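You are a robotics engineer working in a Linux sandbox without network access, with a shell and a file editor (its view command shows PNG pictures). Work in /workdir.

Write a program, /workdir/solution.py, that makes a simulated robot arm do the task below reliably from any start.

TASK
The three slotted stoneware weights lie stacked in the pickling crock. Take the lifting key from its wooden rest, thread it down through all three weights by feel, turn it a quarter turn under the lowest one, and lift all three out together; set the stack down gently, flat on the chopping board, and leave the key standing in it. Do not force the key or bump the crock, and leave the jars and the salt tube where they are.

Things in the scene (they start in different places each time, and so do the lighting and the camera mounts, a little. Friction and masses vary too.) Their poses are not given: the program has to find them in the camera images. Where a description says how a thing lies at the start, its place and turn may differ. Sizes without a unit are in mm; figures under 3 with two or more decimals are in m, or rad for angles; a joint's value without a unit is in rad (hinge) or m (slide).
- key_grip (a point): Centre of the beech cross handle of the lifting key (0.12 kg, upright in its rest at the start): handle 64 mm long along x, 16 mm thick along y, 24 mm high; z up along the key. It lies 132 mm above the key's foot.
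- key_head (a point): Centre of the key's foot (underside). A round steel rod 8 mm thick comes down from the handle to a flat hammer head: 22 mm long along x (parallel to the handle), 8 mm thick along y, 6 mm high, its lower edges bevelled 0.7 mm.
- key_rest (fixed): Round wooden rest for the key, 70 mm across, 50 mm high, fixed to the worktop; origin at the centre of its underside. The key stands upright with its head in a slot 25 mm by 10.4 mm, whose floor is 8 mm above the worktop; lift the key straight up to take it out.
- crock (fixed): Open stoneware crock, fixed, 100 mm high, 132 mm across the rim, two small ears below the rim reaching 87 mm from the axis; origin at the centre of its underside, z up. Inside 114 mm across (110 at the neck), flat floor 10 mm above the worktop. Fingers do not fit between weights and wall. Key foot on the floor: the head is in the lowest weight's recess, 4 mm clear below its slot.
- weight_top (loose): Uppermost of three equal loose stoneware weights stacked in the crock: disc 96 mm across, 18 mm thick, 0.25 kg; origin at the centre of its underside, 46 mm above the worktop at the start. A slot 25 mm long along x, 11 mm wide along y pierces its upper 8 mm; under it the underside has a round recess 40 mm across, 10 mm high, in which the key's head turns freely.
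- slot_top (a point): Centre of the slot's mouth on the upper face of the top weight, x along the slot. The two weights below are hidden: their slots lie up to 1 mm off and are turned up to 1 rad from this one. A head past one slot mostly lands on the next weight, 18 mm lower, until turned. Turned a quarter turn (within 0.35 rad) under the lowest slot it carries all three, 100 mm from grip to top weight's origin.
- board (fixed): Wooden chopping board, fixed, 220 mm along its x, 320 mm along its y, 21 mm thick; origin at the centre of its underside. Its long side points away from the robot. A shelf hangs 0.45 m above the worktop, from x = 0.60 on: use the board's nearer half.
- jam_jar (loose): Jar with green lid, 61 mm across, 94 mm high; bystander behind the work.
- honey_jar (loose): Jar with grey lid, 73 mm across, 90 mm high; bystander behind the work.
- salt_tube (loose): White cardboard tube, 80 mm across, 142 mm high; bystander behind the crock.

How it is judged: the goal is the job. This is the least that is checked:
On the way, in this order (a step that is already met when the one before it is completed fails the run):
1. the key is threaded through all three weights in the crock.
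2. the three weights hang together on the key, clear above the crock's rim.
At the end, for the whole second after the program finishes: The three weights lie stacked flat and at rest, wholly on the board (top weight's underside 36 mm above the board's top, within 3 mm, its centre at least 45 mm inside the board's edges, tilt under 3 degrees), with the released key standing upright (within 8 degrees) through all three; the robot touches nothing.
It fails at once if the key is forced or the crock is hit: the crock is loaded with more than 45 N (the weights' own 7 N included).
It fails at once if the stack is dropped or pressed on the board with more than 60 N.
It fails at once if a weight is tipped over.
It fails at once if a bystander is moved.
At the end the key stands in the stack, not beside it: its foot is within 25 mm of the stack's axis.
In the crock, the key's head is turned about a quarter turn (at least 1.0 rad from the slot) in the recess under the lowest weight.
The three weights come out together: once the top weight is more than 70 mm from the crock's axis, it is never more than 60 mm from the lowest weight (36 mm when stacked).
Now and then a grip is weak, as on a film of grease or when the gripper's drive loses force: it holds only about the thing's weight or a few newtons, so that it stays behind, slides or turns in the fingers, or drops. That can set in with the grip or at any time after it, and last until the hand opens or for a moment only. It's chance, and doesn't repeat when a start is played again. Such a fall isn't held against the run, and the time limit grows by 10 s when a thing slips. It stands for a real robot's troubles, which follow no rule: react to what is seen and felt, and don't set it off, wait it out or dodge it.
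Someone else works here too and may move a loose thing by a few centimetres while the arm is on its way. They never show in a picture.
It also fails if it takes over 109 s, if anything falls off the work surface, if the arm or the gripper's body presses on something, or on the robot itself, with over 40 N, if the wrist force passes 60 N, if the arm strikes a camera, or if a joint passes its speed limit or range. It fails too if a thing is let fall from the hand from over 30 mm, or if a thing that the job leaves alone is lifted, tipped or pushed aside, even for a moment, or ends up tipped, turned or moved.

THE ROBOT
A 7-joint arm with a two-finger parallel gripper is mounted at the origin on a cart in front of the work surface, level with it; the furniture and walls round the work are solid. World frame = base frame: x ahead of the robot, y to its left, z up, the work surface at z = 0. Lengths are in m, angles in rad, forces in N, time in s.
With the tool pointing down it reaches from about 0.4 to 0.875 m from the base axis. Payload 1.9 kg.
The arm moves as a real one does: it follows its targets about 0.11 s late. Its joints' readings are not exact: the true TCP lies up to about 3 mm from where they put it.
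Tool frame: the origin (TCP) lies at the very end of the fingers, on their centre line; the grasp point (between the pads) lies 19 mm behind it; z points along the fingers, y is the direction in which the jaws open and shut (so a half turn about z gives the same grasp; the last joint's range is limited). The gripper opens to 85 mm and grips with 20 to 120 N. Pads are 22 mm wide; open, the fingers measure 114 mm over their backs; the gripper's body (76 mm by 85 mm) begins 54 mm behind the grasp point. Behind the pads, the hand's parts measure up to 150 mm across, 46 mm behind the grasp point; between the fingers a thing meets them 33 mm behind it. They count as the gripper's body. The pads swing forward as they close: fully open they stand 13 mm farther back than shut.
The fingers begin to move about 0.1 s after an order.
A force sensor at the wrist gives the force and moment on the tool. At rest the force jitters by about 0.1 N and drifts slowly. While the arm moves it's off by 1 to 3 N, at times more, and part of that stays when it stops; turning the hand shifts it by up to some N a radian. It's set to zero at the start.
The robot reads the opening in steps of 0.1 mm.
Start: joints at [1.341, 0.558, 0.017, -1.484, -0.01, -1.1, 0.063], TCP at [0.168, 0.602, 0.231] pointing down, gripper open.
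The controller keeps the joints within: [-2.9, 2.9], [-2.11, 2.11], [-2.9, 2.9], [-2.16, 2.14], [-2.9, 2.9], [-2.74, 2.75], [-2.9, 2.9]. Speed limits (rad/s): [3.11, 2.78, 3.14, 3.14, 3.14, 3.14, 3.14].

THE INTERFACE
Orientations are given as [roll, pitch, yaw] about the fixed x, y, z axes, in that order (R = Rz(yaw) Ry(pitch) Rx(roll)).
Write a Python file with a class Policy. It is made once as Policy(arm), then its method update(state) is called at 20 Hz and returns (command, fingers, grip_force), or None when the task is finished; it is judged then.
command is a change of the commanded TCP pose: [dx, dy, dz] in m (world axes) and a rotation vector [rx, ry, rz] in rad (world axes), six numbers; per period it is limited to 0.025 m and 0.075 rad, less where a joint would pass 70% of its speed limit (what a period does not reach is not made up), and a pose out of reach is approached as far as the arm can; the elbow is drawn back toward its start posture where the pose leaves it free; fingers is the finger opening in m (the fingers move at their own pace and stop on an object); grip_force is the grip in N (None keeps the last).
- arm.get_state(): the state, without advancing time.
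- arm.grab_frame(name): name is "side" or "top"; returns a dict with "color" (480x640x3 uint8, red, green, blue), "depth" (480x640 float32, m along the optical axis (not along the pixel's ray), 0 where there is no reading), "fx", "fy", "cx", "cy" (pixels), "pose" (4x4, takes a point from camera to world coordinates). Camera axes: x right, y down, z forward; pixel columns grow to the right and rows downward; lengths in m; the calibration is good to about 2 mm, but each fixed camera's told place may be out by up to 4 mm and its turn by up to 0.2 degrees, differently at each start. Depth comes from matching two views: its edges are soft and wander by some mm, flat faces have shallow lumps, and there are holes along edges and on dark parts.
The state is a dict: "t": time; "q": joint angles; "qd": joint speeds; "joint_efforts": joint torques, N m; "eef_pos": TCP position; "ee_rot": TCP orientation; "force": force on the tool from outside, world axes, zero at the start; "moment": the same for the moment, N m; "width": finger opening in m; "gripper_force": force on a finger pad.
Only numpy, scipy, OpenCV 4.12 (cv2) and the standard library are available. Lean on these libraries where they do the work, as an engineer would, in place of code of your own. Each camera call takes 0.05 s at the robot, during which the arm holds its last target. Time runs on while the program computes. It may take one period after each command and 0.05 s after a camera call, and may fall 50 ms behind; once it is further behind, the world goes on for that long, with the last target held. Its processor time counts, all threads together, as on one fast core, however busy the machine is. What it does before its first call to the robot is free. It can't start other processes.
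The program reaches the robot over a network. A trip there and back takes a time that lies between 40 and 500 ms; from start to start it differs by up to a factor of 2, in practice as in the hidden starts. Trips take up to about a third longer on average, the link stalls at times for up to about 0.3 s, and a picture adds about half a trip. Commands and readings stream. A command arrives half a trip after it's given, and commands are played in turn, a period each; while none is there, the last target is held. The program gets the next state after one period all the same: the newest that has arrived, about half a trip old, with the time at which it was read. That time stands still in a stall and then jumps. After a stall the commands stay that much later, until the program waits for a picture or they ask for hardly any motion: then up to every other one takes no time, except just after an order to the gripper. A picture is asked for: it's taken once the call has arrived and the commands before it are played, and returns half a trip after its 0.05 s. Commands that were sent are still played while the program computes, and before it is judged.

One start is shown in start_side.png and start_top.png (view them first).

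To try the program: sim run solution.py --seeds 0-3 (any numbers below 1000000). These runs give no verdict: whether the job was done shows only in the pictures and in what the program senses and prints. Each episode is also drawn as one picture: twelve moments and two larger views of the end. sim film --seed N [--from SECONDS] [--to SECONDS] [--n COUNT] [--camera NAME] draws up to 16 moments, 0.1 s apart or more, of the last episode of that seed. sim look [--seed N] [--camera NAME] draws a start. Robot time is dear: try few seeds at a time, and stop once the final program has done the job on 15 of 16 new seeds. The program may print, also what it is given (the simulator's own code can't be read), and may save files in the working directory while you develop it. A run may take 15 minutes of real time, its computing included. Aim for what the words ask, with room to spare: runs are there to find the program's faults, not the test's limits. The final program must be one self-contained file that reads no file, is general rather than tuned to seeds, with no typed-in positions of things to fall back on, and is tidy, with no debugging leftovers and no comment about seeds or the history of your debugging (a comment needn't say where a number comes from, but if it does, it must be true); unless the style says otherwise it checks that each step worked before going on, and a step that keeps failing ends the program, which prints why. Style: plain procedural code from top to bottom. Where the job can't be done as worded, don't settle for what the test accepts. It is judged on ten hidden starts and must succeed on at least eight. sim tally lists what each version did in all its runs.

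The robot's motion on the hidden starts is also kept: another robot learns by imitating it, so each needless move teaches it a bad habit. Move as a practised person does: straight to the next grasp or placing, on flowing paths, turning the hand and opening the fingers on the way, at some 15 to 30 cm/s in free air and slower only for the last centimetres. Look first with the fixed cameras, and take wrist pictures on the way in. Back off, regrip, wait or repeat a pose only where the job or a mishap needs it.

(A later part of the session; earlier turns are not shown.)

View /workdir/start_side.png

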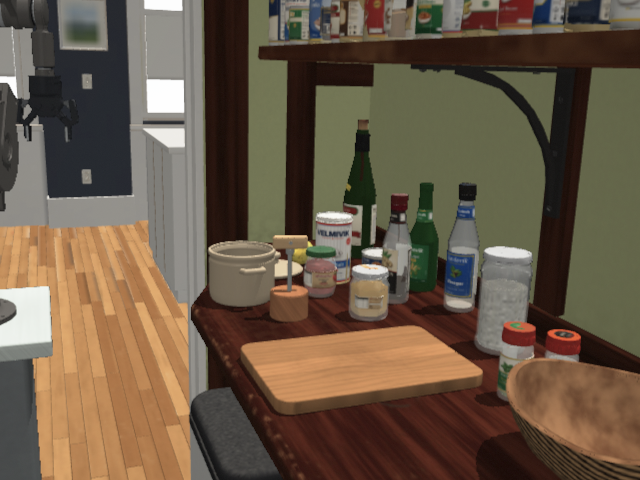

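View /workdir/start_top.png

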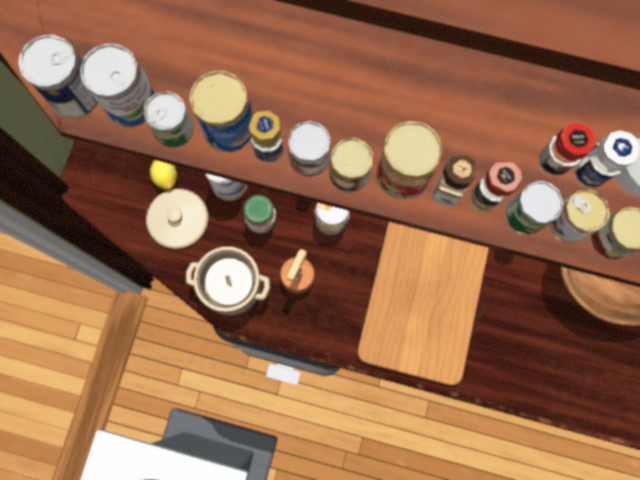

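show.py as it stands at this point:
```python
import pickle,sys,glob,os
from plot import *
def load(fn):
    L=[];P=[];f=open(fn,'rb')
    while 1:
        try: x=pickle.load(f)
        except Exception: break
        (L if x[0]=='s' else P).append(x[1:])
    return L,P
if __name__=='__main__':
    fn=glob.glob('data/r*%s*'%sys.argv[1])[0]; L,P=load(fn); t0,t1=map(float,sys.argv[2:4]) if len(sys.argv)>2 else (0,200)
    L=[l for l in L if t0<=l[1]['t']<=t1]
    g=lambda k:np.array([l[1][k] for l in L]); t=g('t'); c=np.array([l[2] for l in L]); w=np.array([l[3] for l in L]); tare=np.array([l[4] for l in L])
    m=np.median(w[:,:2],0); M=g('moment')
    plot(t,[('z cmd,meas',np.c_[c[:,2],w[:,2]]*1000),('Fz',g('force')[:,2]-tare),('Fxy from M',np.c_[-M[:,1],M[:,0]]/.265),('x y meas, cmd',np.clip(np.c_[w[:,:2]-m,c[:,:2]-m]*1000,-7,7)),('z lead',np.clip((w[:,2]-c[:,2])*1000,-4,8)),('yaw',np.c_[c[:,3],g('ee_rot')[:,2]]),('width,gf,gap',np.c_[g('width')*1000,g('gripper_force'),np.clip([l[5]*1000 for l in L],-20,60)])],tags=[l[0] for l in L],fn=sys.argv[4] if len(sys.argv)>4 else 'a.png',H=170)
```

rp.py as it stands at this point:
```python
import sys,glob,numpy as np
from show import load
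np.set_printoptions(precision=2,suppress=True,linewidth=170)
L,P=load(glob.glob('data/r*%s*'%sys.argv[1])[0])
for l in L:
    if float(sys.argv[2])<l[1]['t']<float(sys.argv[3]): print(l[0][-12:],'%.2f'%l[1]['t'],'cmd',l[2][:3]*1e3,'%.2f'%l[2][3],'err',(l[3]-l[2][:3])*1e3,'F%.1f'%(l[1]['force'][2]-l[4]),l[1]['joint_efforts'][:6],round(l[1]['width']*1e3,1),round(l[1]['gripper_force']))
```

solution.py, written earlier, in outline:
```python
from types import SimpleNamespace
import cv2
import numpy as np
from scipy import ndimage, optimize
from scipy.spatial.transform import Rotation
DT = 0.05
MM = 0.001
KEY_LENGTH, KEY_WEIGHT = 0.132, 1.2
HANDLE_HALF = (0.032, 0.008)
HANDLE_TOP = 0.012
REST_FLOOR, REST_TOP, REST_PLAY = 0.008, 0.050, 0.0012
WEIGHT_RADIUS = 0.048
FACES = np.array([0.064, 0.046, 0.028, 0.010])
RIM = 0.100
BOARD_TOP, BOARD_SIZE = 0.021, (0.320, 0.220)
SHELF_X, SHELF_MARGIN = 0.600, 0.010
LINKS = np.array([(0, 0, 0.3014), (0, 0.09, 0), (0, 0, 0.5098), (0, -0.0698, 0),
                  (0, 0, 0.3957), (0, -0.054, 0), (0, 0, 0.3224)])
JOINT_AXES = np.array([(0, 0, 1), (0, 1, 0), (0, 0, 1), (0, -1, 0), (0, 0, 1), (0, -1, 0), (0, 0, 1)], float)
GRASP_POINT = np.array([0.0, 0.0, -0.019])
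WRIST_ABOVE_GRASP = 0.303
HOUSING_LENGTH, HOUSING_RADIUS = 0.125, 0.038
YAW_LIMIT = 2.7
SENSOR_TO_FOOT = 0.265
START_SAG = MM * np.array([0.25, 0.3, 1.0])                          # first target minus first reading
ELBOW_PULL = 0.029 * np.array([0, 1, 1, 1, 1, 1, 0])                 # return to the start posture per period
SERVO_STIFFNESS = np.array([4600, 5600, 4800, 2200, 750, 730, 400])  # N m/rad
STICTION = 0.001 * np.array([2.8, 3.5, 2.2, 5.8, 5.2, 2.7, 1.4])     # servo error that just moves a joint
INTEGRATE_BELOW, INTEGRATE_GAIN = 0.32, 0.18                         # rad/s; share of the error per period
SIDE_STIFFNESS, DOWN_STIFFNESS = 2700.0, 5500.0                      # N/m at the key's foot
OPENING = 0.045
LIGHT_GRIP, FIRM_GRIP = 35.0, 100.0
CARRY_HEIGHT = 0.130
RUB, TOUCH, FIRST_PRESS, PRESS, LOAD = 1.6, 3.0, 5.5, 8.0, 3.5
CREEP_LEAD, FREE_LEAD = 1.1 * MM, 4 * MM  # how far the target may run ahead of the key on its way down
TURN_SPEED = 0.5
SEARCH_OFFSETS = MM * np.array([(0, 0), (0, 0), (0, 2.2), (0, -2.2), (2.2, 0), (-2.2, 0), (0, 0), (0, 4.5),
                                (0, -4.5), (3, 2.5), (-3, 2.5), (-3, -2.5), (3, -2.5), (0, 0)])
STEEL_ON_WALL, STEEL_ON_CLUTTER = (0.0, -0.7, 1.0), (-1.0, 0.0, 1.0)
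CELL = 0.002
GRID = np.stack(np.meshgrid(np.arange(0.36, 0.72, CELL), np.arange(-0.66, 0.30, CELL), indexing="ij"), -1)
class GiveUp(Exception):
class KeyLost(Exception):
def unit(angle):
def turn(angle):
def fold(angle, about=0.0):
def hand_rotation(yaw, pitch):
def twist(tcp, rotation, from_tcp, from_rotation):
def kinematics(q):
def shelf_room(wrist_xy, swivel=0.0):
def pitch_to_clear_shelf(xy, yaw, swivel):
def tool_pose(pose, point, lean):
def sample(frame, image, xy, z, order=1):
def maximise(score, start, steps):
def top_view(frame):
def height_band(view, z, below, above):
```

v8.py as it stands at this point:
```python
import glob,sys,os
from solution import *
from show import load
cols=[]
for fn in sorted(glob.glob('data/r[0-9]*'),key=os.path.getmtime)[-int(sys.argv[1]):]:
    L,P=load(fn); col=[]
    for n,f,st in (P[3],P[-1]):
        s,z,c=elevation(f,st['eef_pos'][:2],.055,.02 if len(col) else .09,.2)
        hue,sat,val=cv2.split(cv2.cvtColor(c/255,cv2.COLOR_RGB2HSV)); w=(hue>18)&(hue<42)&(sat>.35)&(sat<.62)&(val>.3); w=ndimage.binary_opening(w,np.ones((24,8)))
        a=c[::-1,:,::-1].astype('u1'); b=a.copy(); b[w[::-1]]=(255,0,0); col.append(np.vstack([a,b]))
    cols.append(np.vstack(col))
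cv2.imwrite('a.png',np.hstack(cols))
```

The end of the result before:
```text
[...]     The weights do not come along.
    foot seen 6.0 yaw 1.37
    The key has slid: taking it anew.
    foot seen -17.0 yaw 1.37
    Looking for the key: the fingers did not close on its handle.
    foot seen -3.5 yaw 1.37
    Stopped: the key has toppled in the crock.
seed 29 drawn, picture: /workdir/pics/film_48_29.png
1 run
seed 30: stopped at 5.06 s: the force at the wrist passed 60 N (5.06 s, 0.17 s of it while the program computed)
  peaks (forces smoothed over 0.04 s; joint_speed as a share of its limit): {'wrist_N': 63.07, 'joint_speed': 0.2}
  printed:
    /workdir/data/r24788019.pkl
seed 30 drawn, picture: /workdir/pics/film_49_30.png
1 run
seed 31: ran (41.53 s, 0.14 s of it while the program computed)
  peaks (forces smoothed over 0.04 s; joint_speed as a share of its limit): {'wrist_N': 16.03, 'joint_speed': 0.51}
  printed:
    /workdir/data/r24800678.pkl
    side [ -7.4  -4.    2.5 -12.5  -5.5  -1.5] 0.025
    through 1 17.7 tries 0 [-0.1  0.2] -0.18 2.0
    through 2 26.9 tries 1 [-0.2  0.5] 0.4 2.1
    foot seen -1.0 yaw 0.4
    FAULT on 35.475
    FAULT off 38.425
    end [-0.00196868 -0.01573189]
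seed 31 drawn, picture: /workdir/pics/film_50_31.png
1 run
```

```bash
cd /workdir && python3 show.py 24728177 4 36; python3 rp.py 24788019 4.2 5.2; python3 - <<'E'
from solution import *
from show import load
L,P=load('data/r24788019.pkl'); v=top_view(P[0][1]); h=find_handle(v,REST_FLOOR,'grey'); print(h,find_crock(v))
G=h[0]+patch(.1,.0005); f=P[0][1]
c=np.dstack([sample(v,np.float32(f['color'][...,k]),G,.152) for k in (2,1,0)]); hh=sample(v,v['height'],G,.152,0)
c=np.uint8(c); d=unit(h[1])*64; cv2.line(c,(int(200-d[1]),int(200-d[0])),(int(200+d[1]),int(200+d[0])),(255,0,0))
cv2.imwrite('b.png',np.hstack([c,cv2.applyColorMap(np.uint8(np.clip(hh*1400,0,255)),cv2.COLORMAP_JET)]))
E
```

View /workdir/a.png

View /workdir/b.png

View /workdir/pics/film_49_30.png

```text
rip_ke.glide 4.22 cmd [ 470.3  -197.24  214.25] 1.07 err [-8.61 96.06 14.59] F-0.0 [-23.95  -9.23   5.3   29.12   3.56  -0.33] 45.0 0
rip_ke.glide 4.27 cmd [ 471.01 -206.24  210.7 ] 1.07 err [-8.45 90.22 16.9 ] F1.1 [-23.08  -9.34  10.01  29.26   3.69  -1.47] 45.0 0
rip_ke.glide 4.32 cmd [ 471.58 -213.55  206.41] 1.06 err [-7.93 83.07 19.88] F0.8 [-21.98  -9.4    9.81  29.37   3.7   -2.49] 45.0 0
rip_ke.glide 4.37 cmd [ 472.02 -219.14  201.39] 1.06 err [-7.47 74.89 23.49] F1.2 [-20.81  -9.96   8.71  29.09   3.64  -1.91] 45.0 0
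rip_ke.glide 4.41 cmd [ 472.34 -223.12  195.72] 1.06 err [-6.99 67.67 27.86] F1.5 [-19.66 -10.63   8.2   28.93   3.58  -1.95] 45.0 0
rip_ke.glide 4.47 cmd [ 472.54 -225.7   189.6 ] 1.06 err [-5.87 54.97 31.9 ] F1.5 [-16.96 -11.91   8.1   27.98   3.72  -0.98] 45.0 0
rip_ke.glide 4.52 cmd [ 472.66 -227.17  183.23] 1.06 err [-5.09 44.16 36.12] F0.7 [-14.65 -13.47   8.41  27.2    3.68   0.4 ] 45.0 0
rip_ke.glide 4.57 cmd [ 472.71 -227.88  176.87] 1.06 err [-4.74 33.82 39.82] F-0.0 [-12.15 -15.11   8.59  26.17   3.66   2.15] 45.0 0
rip_ke.glide 4.61 cmd [ 472.73 -228.12  170.73] 1.06 err [-4.43 25.86 43.26] F-0.6 [-10.48 -16.39   8.6   25.6    3.73   2.33] 45.0 0
rip_ke.glide 4.67 cmd [ 472.74 -228.17  165.01] 1.06 err [-3.61 16.03 44.41] F0.2 [ -8.29 -18.09   8.29  23.03   3.77   2.06] 45.0 0
rip_ke.glide 4.72 cmd [ 472.74 -228.17  159.85] 1.06 err [-3.87  8.83 43.6 ] F-0.6 [ -6.8  -16.18   9.08  12.22   3.95   2.31] 45.0 0
rip_ke.glide 4.78 cmd [ 472.74 -228.17  155.33] 1.06 err [-3.31  4.49 42.61] F-0.4 [ -7.49 -17.24   9.76   3.85   3.66   2.34] 45.0 0
rip_ke.glide 4.82 cmd [ 472.74 -228.17  151.47] 1.06 err [-1.86  1.87 41.78] F-0.2 [ -8.31 -19.16   9.01  -3.98   3.65   2.29] 45.0 0
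rip_ke.glide 4.87 cmd [ 472.74 -228.17  148.29] 1.06 err [-0.13 -0.   38.9 ] F0.0 [ -9.69 -21.36   7.77  -5.69   3.84   2.07] 45.0 0
rip_ke.glide 4.92 cmd [ 472.74 -228.17  145.74] 1.06 err [ 0.35 -0.49 33.54] F0.3 [-11.35 -24.13   6.98  -3.71   3.75   2.16] 45.0 0
(array([ 0.47273674, -0.22816908]), np.float64(1.0594679094084243)) (array([ 0.48740682, -0.04364112]), array([ 0.48864597, -0.04015418]), np.float64(-0.43079632679489555))
```

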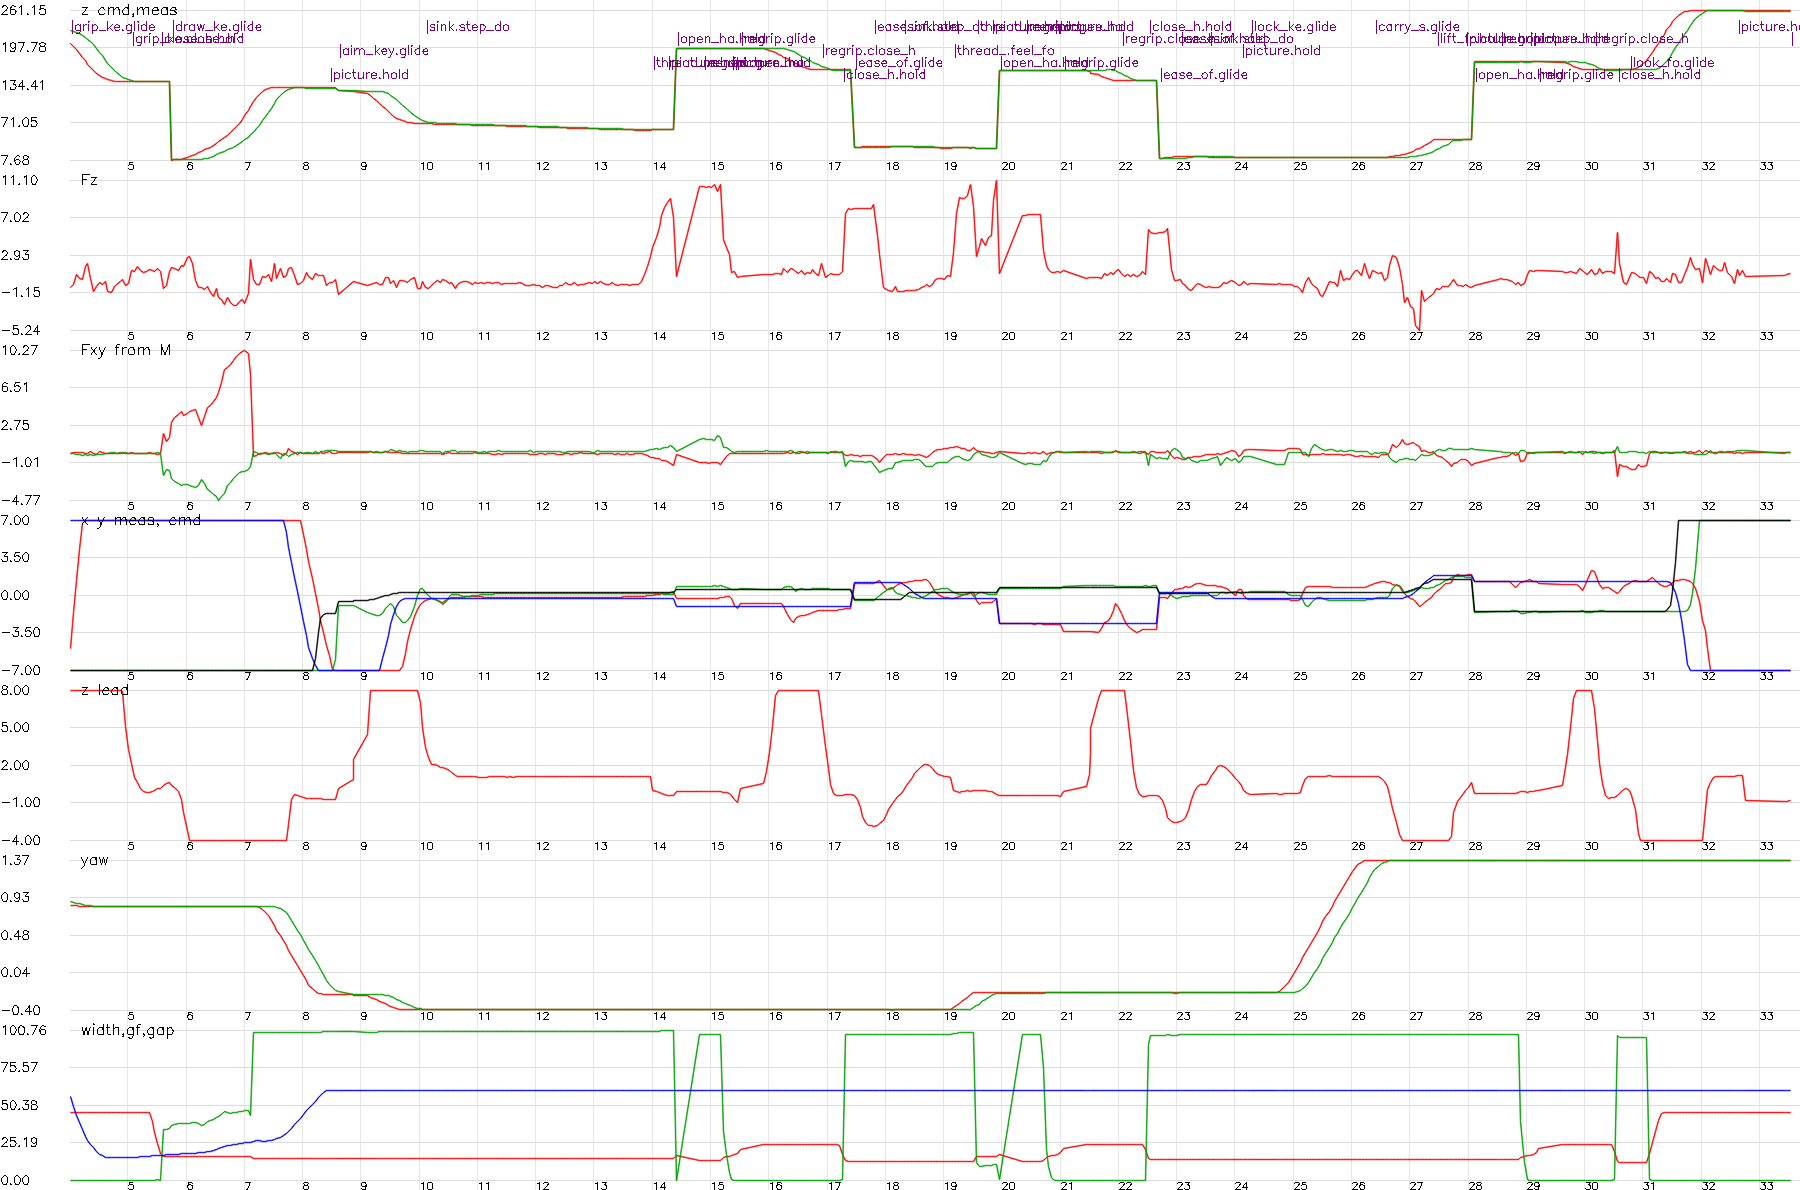

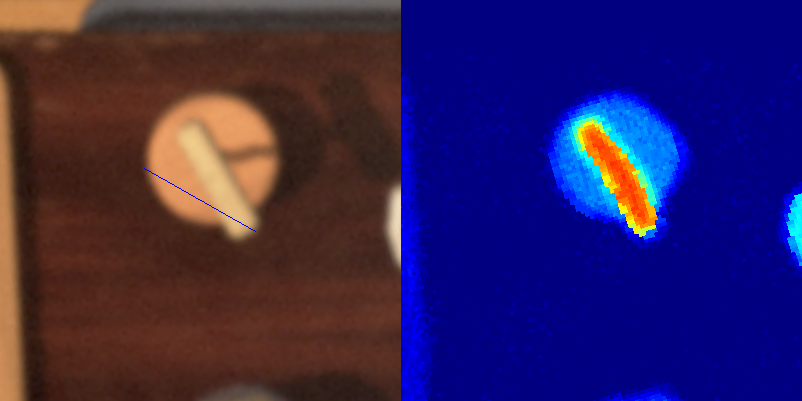

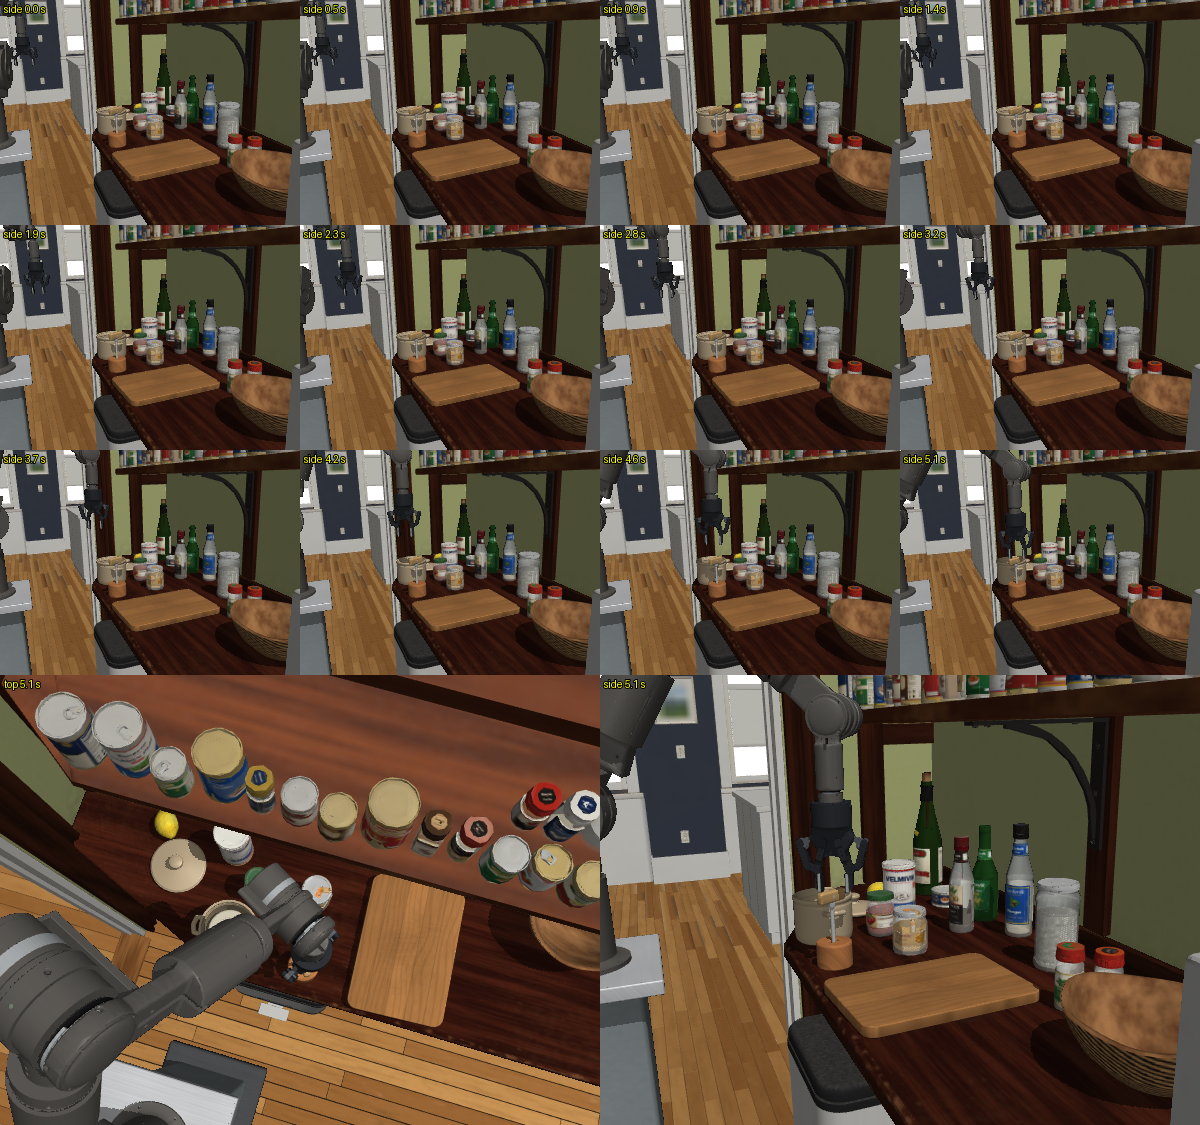

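```bash
cd /workdir && cat > v9.py <<'E'
import glob,sys,os
from solution import *
from show import load
rows=[]
for n in sys.argv[1:]:
    L,P=load(glob.glob(f'data/r*{n}*')[0]); col=[]
    for nm,f,st in P[2:12]:
        if nm!='side': continue
        xy=st['eef_pos'][:2]
        dull=np.median(cv2.cvtColor(elevation(f, xy, 0.030, RIM - 0.006, RIM + 0.004)[2] / 255, cv2.COLOR_RGB2HSV)[...,1])
        s,z,c=elevation(f,xy,.045,.07,.29)
        hue,sat,val=cv2.split(cv2.cvtColor(c/255,cv2.COLOR_RGB2HSV)); w=(hue>18)&(hue<42)&(sat>dull+.07)&(sat<dull+.32)&(val>.25); w=ndimage.binary_opening(w,np.ones((24,8)))
        a=np.ascontiguousarray(c[::-1,:,::-1].astype('u1')); b=a.copy(); b[w[::-1]]=(255,0,0); cv2.putText(b,'%.1f %.2f'%(st['t'],dull),(5,15),0,.5,(255,255,255)); col.append(np.vstack([a,b]))
    rows+=col
cv2.imwrite('a.png',np.hstack(rows))
E
python3 v9.py 24728177; cat > t7.py <<'E'
from solution import *
from show import load
import glob,os,pickle
seen=[];ims=[];frames=[]
for fn in sorted(glob.glob('data/r[0-9]*'),key=os.path.getmtime):
    L,P=load(fn)
    if not P: continue
    f=P[0][1]
    if any(np.allclose(f['pose'],p) for p in seen): continue
    seen.append(f['pose']); frames.append(f)
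    v=top_view(f); h=find_handle(v,REST_FLOOR,'grey'); G=h[0]+patch(.05,.0007)
    c=np.uint8(np.dstack([sample(v,np.float32(f['color'][...,k]),G,.152) for k in (2,1,0)])); hh=sample(v,v['height'],G,.152,0)
    m=len(G)//2; d=unit(h[1])*45; cv2.line(c,(int(m-d[1]),int(m-d[0])),(int(m+d[1]),int(m+d[0])),(255,0,0))
    ims.append(np.hstack([c,cv2.applyColorMap(np.uint8(np.clip(hh*1400,0,255)),cv2.COLORMAP_JET)]))
pickle.dump(frames,open('tops.pkl','wb'))
while len(ims)%6: ims.append(ims[0]*0)
cv2.imwrite('b.png',np.vstack([np.hstack(ims[i:i+6]) for i in range(0,len(ims),6)]))
E
python3 t7.py
```

View /workdir/a.png

View /workdir/b.png

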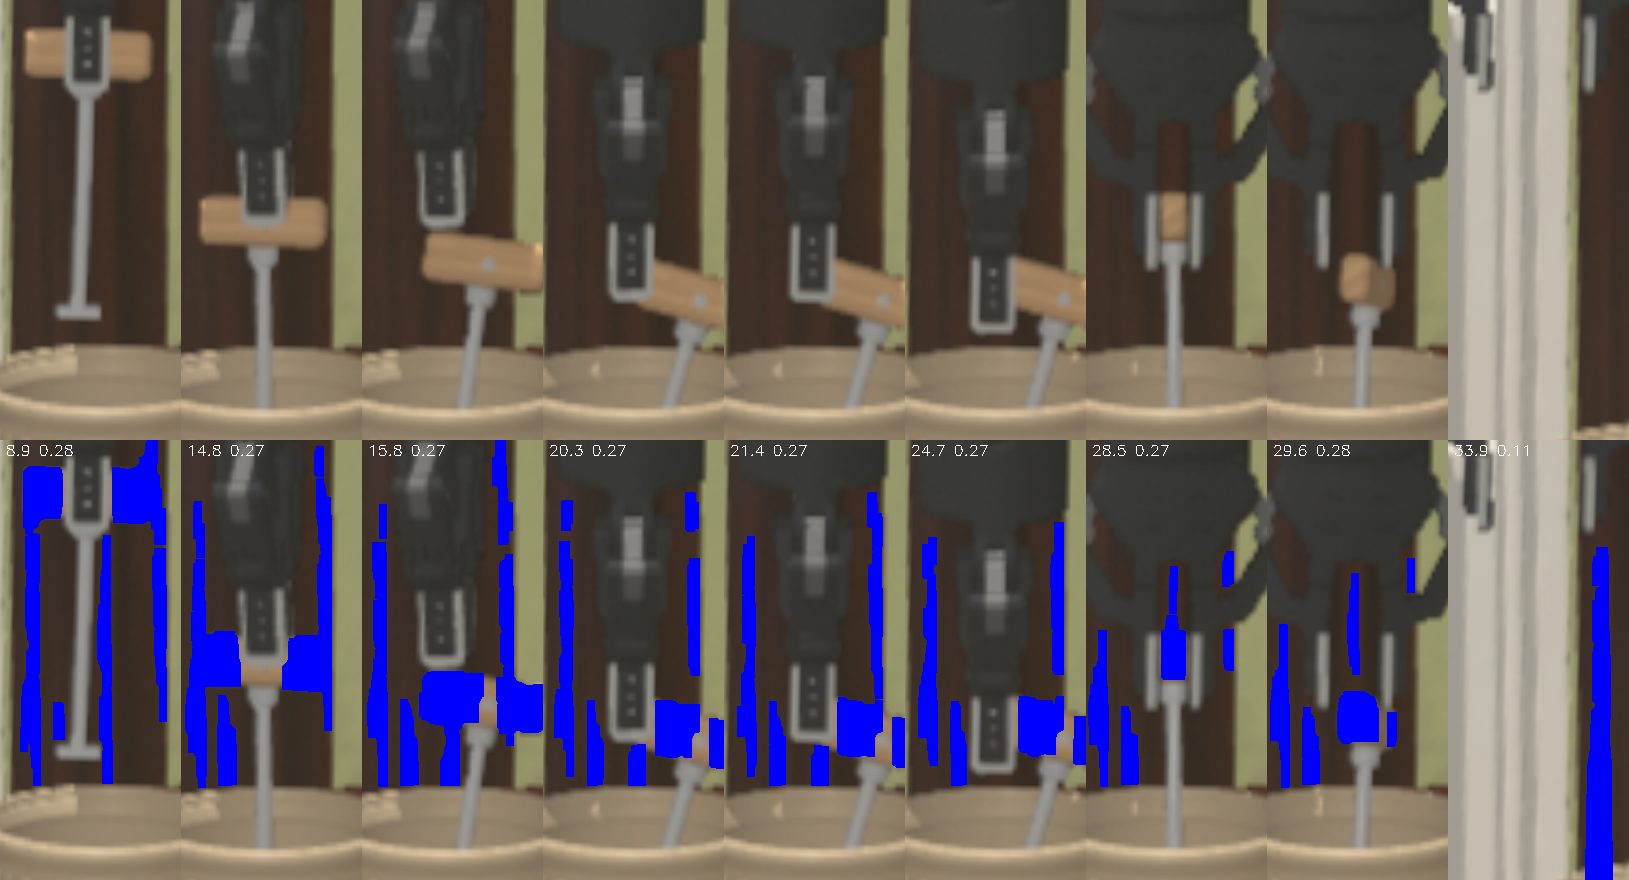

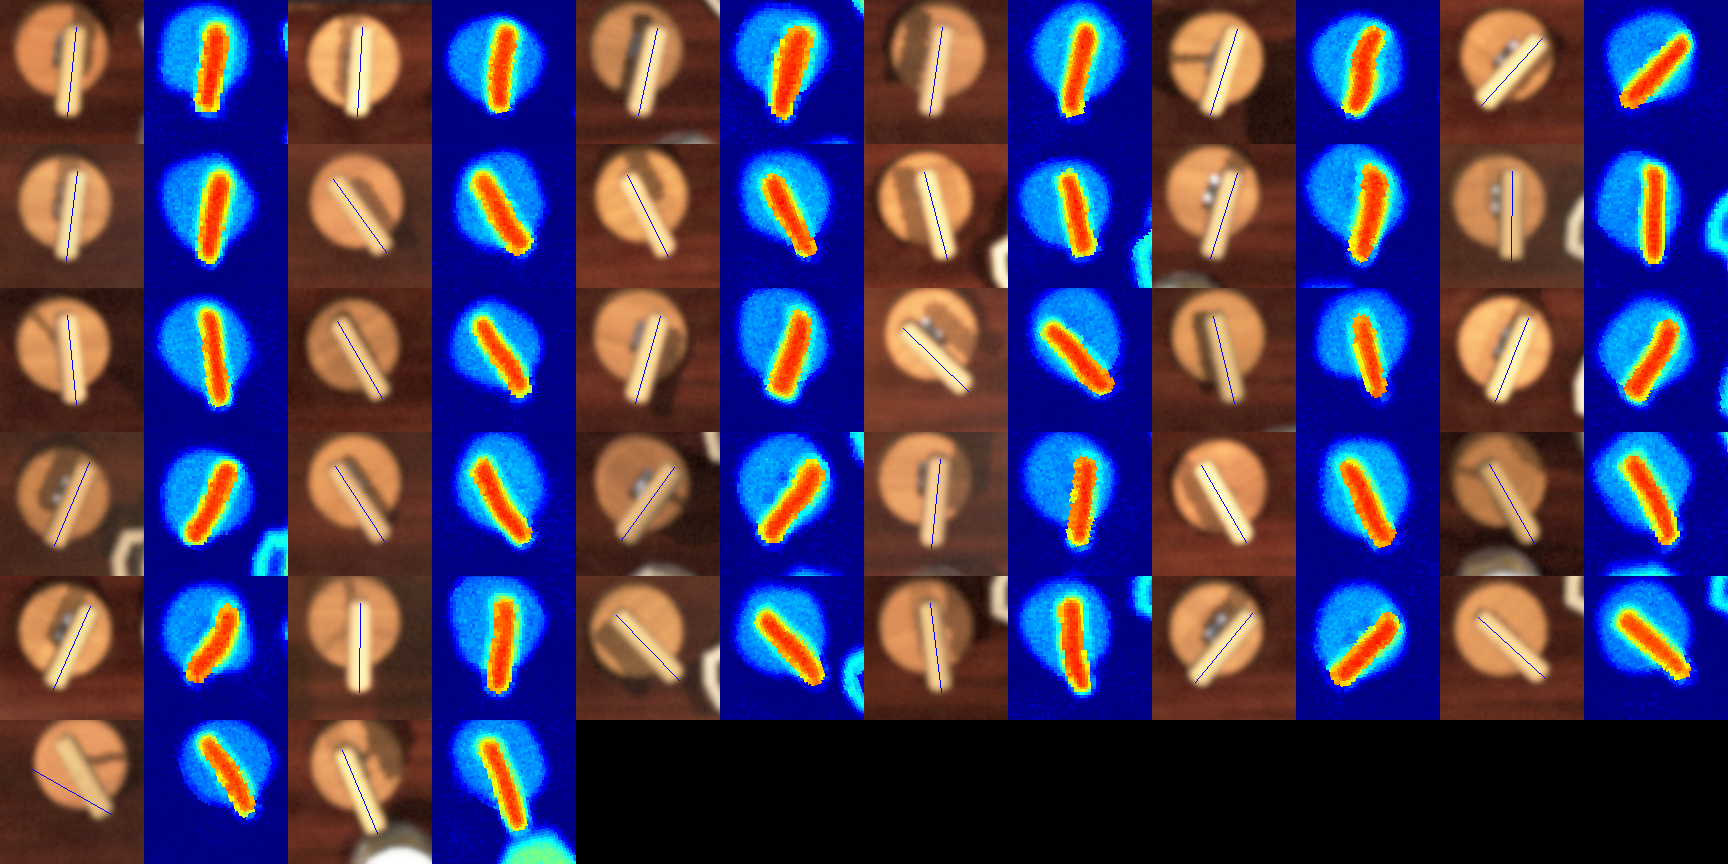

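```bash
cd /workdir && cat > t8.py <<'E'
import glob,sys,os,pickle
from solution import *
from show import load
seen=[];out=[]
for fn in sorted(glob.glob('data/r[0-9]*'),key=os.path.getmtime)[::-1]:
    L,P=load(fn)
    if len(P)<4 or any(np.allclose(P[0][1]['pose'],p) for p in seen): continue
    seen.append(P[0][1]['pose'])
    S=[p for p in P[2:] if p[0]=='side' and abs(p[2]['eef_pos'][1])<.08 and p[2]['eef_pos'][0]>.47]
    if not S: continue
    v=top_view(P[0][1]); c=find_crock(v)[0]; rise=see_crock(S[0][1],c)[1]
    for p in ([S[0],S[-1]] if len(S)>1 else S): out.append((fn[6:14],p[1],p[2],rise))
pickle.dump(out,open('sides.pkl','wb'))
for n,f,st,rise in out:
    xy=st['eef_pos'][:2]; g=st['eef_pos'][2]+.019+rise
    stone=np.median(cv2.cvtColor(elevation(f, xy, 0.030, RIM - 0.006, RIM + 0.004)[2] / 255, cv2.COLOR_RGB2HSV).reshape(-1,3),0)
    s,z,c=elevation(f,xy,.04,g-.008,g+.008); h=cv2.cvtColor(c/255,cv2.COLOR_RGB2HSV).reshape(-1,3)
    w=(h[:,0]>18)&(h[:,0]<42)&(h[:,1]>stone[1]+.07)&(h[:,1]<stone[1]+.32)&(h[:,2]>.2)
    print(n,round(g,3),np.round(stone,2),w.sum(),np.round(np.percentile(h[w,2],[10,50,90])/stone[2],2) if w.any() else '', np.round(np.median(h[w],0),2))
E
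python3 t8.py 2>/dev/null
```

```text
24800678 0.258 [36.49  0.27  0.73] 2492 [0.67 0.73 1.08] [35.32  0.41  0.53]
24800678 0.142 [36.51  0.27  0.7 ] 2123 [0.51 0.69 0.96] [35.06  0.41  0.48]
24728177 0.264 [36.04  0.28  0.58] 3127 [0.49 1.08 1.12] [30.97  0.4   0.63]
24728177 0.175 [36.07  0.28  0.58] 2040 [0.37 0.43 0.45] [22.86  0.39  0.25]
24643634 0.259 [37.96  0.24  0.53] 2700 [0.94 1.08 1.13] [33.76  0.41  0.57]
24643634 0.141 [38.01  0.24  0.52] 1314 [0.83 1.09 1.49] [33.64  0.41  0.56]
24584213 0.259 [38.32  0.22  0.67] 2624 [0.83 0.95 1.07] [35.62  0.38  0.63]
24584213 0.139 [38.37  0.22  0.57] 1713 [0.66 0.92 1.12] [35.72  0.38  0.53]
24334227 0.264 [37.6   0.24  0.54] 2647 [0.97 1.05 1.36] [33.57  0.4   0.57]
24334227 0.144 [37.65  0.24  0.5 ] 1198 [0.93 1.3  1.68] [33.55  0.4   0.65]
24075647 0.259 [35.34  0.27  0.49] 1851 [0.42 1.37 1.74] [29.05  0.42  0.67]
24075647 0.16 [34.89  0.27  0.47] 812 [0.43 0.57 1.22] [25.67  0.41  0.27]
24023955 0.248 [37.28  0.25  0.68] 2585 [0.7  0.82 0.87] [35.25  0.41  0.55]
24023955 0.136 [37.19  0.25  0.6 ] 1850 [0.46 0.7  0.85] [35.08  0.41  0.42]
23956774 0.257 [35.2   0.31  0.54] 2607 [0.9  1.03 1.13] [33.83  0.45  0.56]
23956774 0.144 [35.06  0.31  0.51] 2093 [0.84 1.   1.23] [33.81  0.45  0.51]
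23879797 0.257 [35.41  0.29  0.46] 2526 [1.05 1.17 1.25] [32.91  0.4   0.54]
23879797 0.146 [35.28  0.29  0.45] 2891 [0.48 1.17 1.26] [32.68  0.4   0.53]
23828241 0.249 [38.17  0.24  0.64] 2392 [0.78 0.98 1.35] [31.29  0.4   0.62]
23828241 0.137 [38.2   0.24  0.5 ] 1770 [0.79 1.24 1.83] [31.59  0.4   0.63]
23761221 0.253 [36.58  0.25  0.76] 2688 [0.56 1.02 1.15] [32.96  0.41  0.77]
23761221 0.142 [36.26  0.25  0.49] 2246 [0.79 1.36 1.7 ] [32.89  0.41  0.66]
23668151 0.252 [36.77  0.27  0.48] 1881 [0.59 1.1  1.44] [30.73  0.43  0.53]
23668151 0.153 [37.02  0.27  0.47] 1598 [0.63 1.07 1.15] [30.68  0.43  0.5 ]
23582028 0.252 [37.28  0.26  0.48] 2597 [0.96 1.11 1.25] [33.56  0.4   0.54]
23582028 0.141 [37.45  0.26  0.47] 2627 [0.95 1.12 1.26] [33.5   0.4   0.53]
23581770 0.25 [33.39  0.33  0.71] 2723 [0.76 0.94 0.98] [30.28  0.46  0.66]
23581770 0.14 [33.27  0.33  0.65] 2451 [0.72 0.91 1.  ] [30.2   0.46  0.59]
23262200 0.254 [36.8   0.27  0.48] 2649 [0.99 1.09 1.42] [33.84  0.43  0.52]
23262200 0.144 [36.98  0.27  0.47] 1292 [0.76 0.94 1.15] [33.61  0.43  0.44]
23262326 0.258 [35.29  0.27  0.49] 2580 [0.92 0.97 1.02] [34.24  0.4   0.47]
23262326 0.147 [35.37  0.27  0.48] 2620 [0.91 0.96 1.01] [34.44  0.4   0.47]
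22852172 0.251 [35.12  0.28  0.63] 2689 [0.75 0.82 1.  ] [32.31  0.42  0.51]
22852172 0.143 [34.91  0.28  0.47] 2730 [0.95 1.08 1.39] [32.43  0.43  0.51]
22756760 0.254 [37.74  0.24  0.52] 2722 [0.9  1.04 1.11] [32.43  0.4   0.54]
22756760 0.144 [38.18  0.24  0.49] 2718 [1.03 1.11 1.19] [32.3   0.41  0.54]
22810567 0.258 [36.2   0.25  0.62] 2683 [1.11 1.26 1.3 ] [30.55  0.41  0.78]
22810567 0.148 [36.22  0.25  0.61] 2202 [0.45 0.93 1.19] [30.27  0.39  0.57]
22812847 0.256 [36.88  0.24  0.52] 2680 [1.04 1.1  1.17] [32.98  0.41  0.57]
22812847 0.145 [37.06  0.23  0.51] 2610 [1.03 1.09 1.19] [32.9   0.41  0.56]
22756653 0.252 [34.37  0.32  0.61] 2717 [0.97 1.16 1.22] [29.56  0.44  0.71]
22756653 0.141 [34.21  0.32  0.61] 3219 [0.45 1.16 1.24] [29.37  0.44  0.7 ]
22756778 0.255 [35.77  0.26  0.61] 2403 [0.96 1.03 1.13] [29.59  0.41  0.63]
22756778 0.145 [35.73  0.26  0.57] 2373 [0.97 1.06 1.19] [29.44  0.41  0.6 ]
22756926 0.256 [36.33  0.29  0.55] 2644 [1.03 1.15 1.28] [31.86  0.43  0.63]
22756926 0.147 [35.89  0.29  0.55] 2765 [0.95 1.14 1.28] [31.79  0.43  0.62]
22669196 0.257 [35.13  0.24  0.53] 2676 [1.07 1.2  1.32] [30.15  0.4   0.64]
22669196 0.147 [35.25  0.23  0.53] 2299 [0.84 1.1  1.26] [30.19  0.4   0.58]
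22668451 0.258 [33.65  0.3   0.44] 2710 [1.11 1.32 1.57] [31.44  0.43  0.59]
22668451 0.148 [33.33  0.3   0.44] 953 [1.2  1.59 2.08] [31.61  0.43  0.7 ]
22668452 0.251 [34.98  0.3   0.64] 2715 [0.96 1.14 1.34] [32.02  0.45  0.73]
22668452 0.141 [35.08  0.3   0.57] 2262 [0.78 1.08 1.33] [31.98  0.45  0.61]
22668394 0.254 [36.95  0.24  0.55] 2694 [0.98 1.07 1.1 ] [29.15  0.4   0.58]
22668394 0.144 [37.2   0.24  0.49] 1572 [0.82 1.1  1.17] [29.09  0.4   0.54]
22346838 0.257 [36.88  0.25  0.6 ] 2775 [0.96 1.24 1.41] [32.63  0.41  0.74]
22346838 0.148 [37.13  0.25  0.59] 991 [0.92 1.2  1.35] [32.41  0.41  0.71]
22346892 0.25 [35.89  0.25  0.45] 2752 [1.07 1.22 1.25] [32.15  0.39  0.55]
22346892 0.14 [35.75  0.25  0.44] 2676 [1.06 1.23 1.25] [32.05  0.39  0.55]
21302595 0.254 [36.48  0.27  0.49] 2863 [0.79 1.13 1.22] [31.39  0.42  0.55]
```

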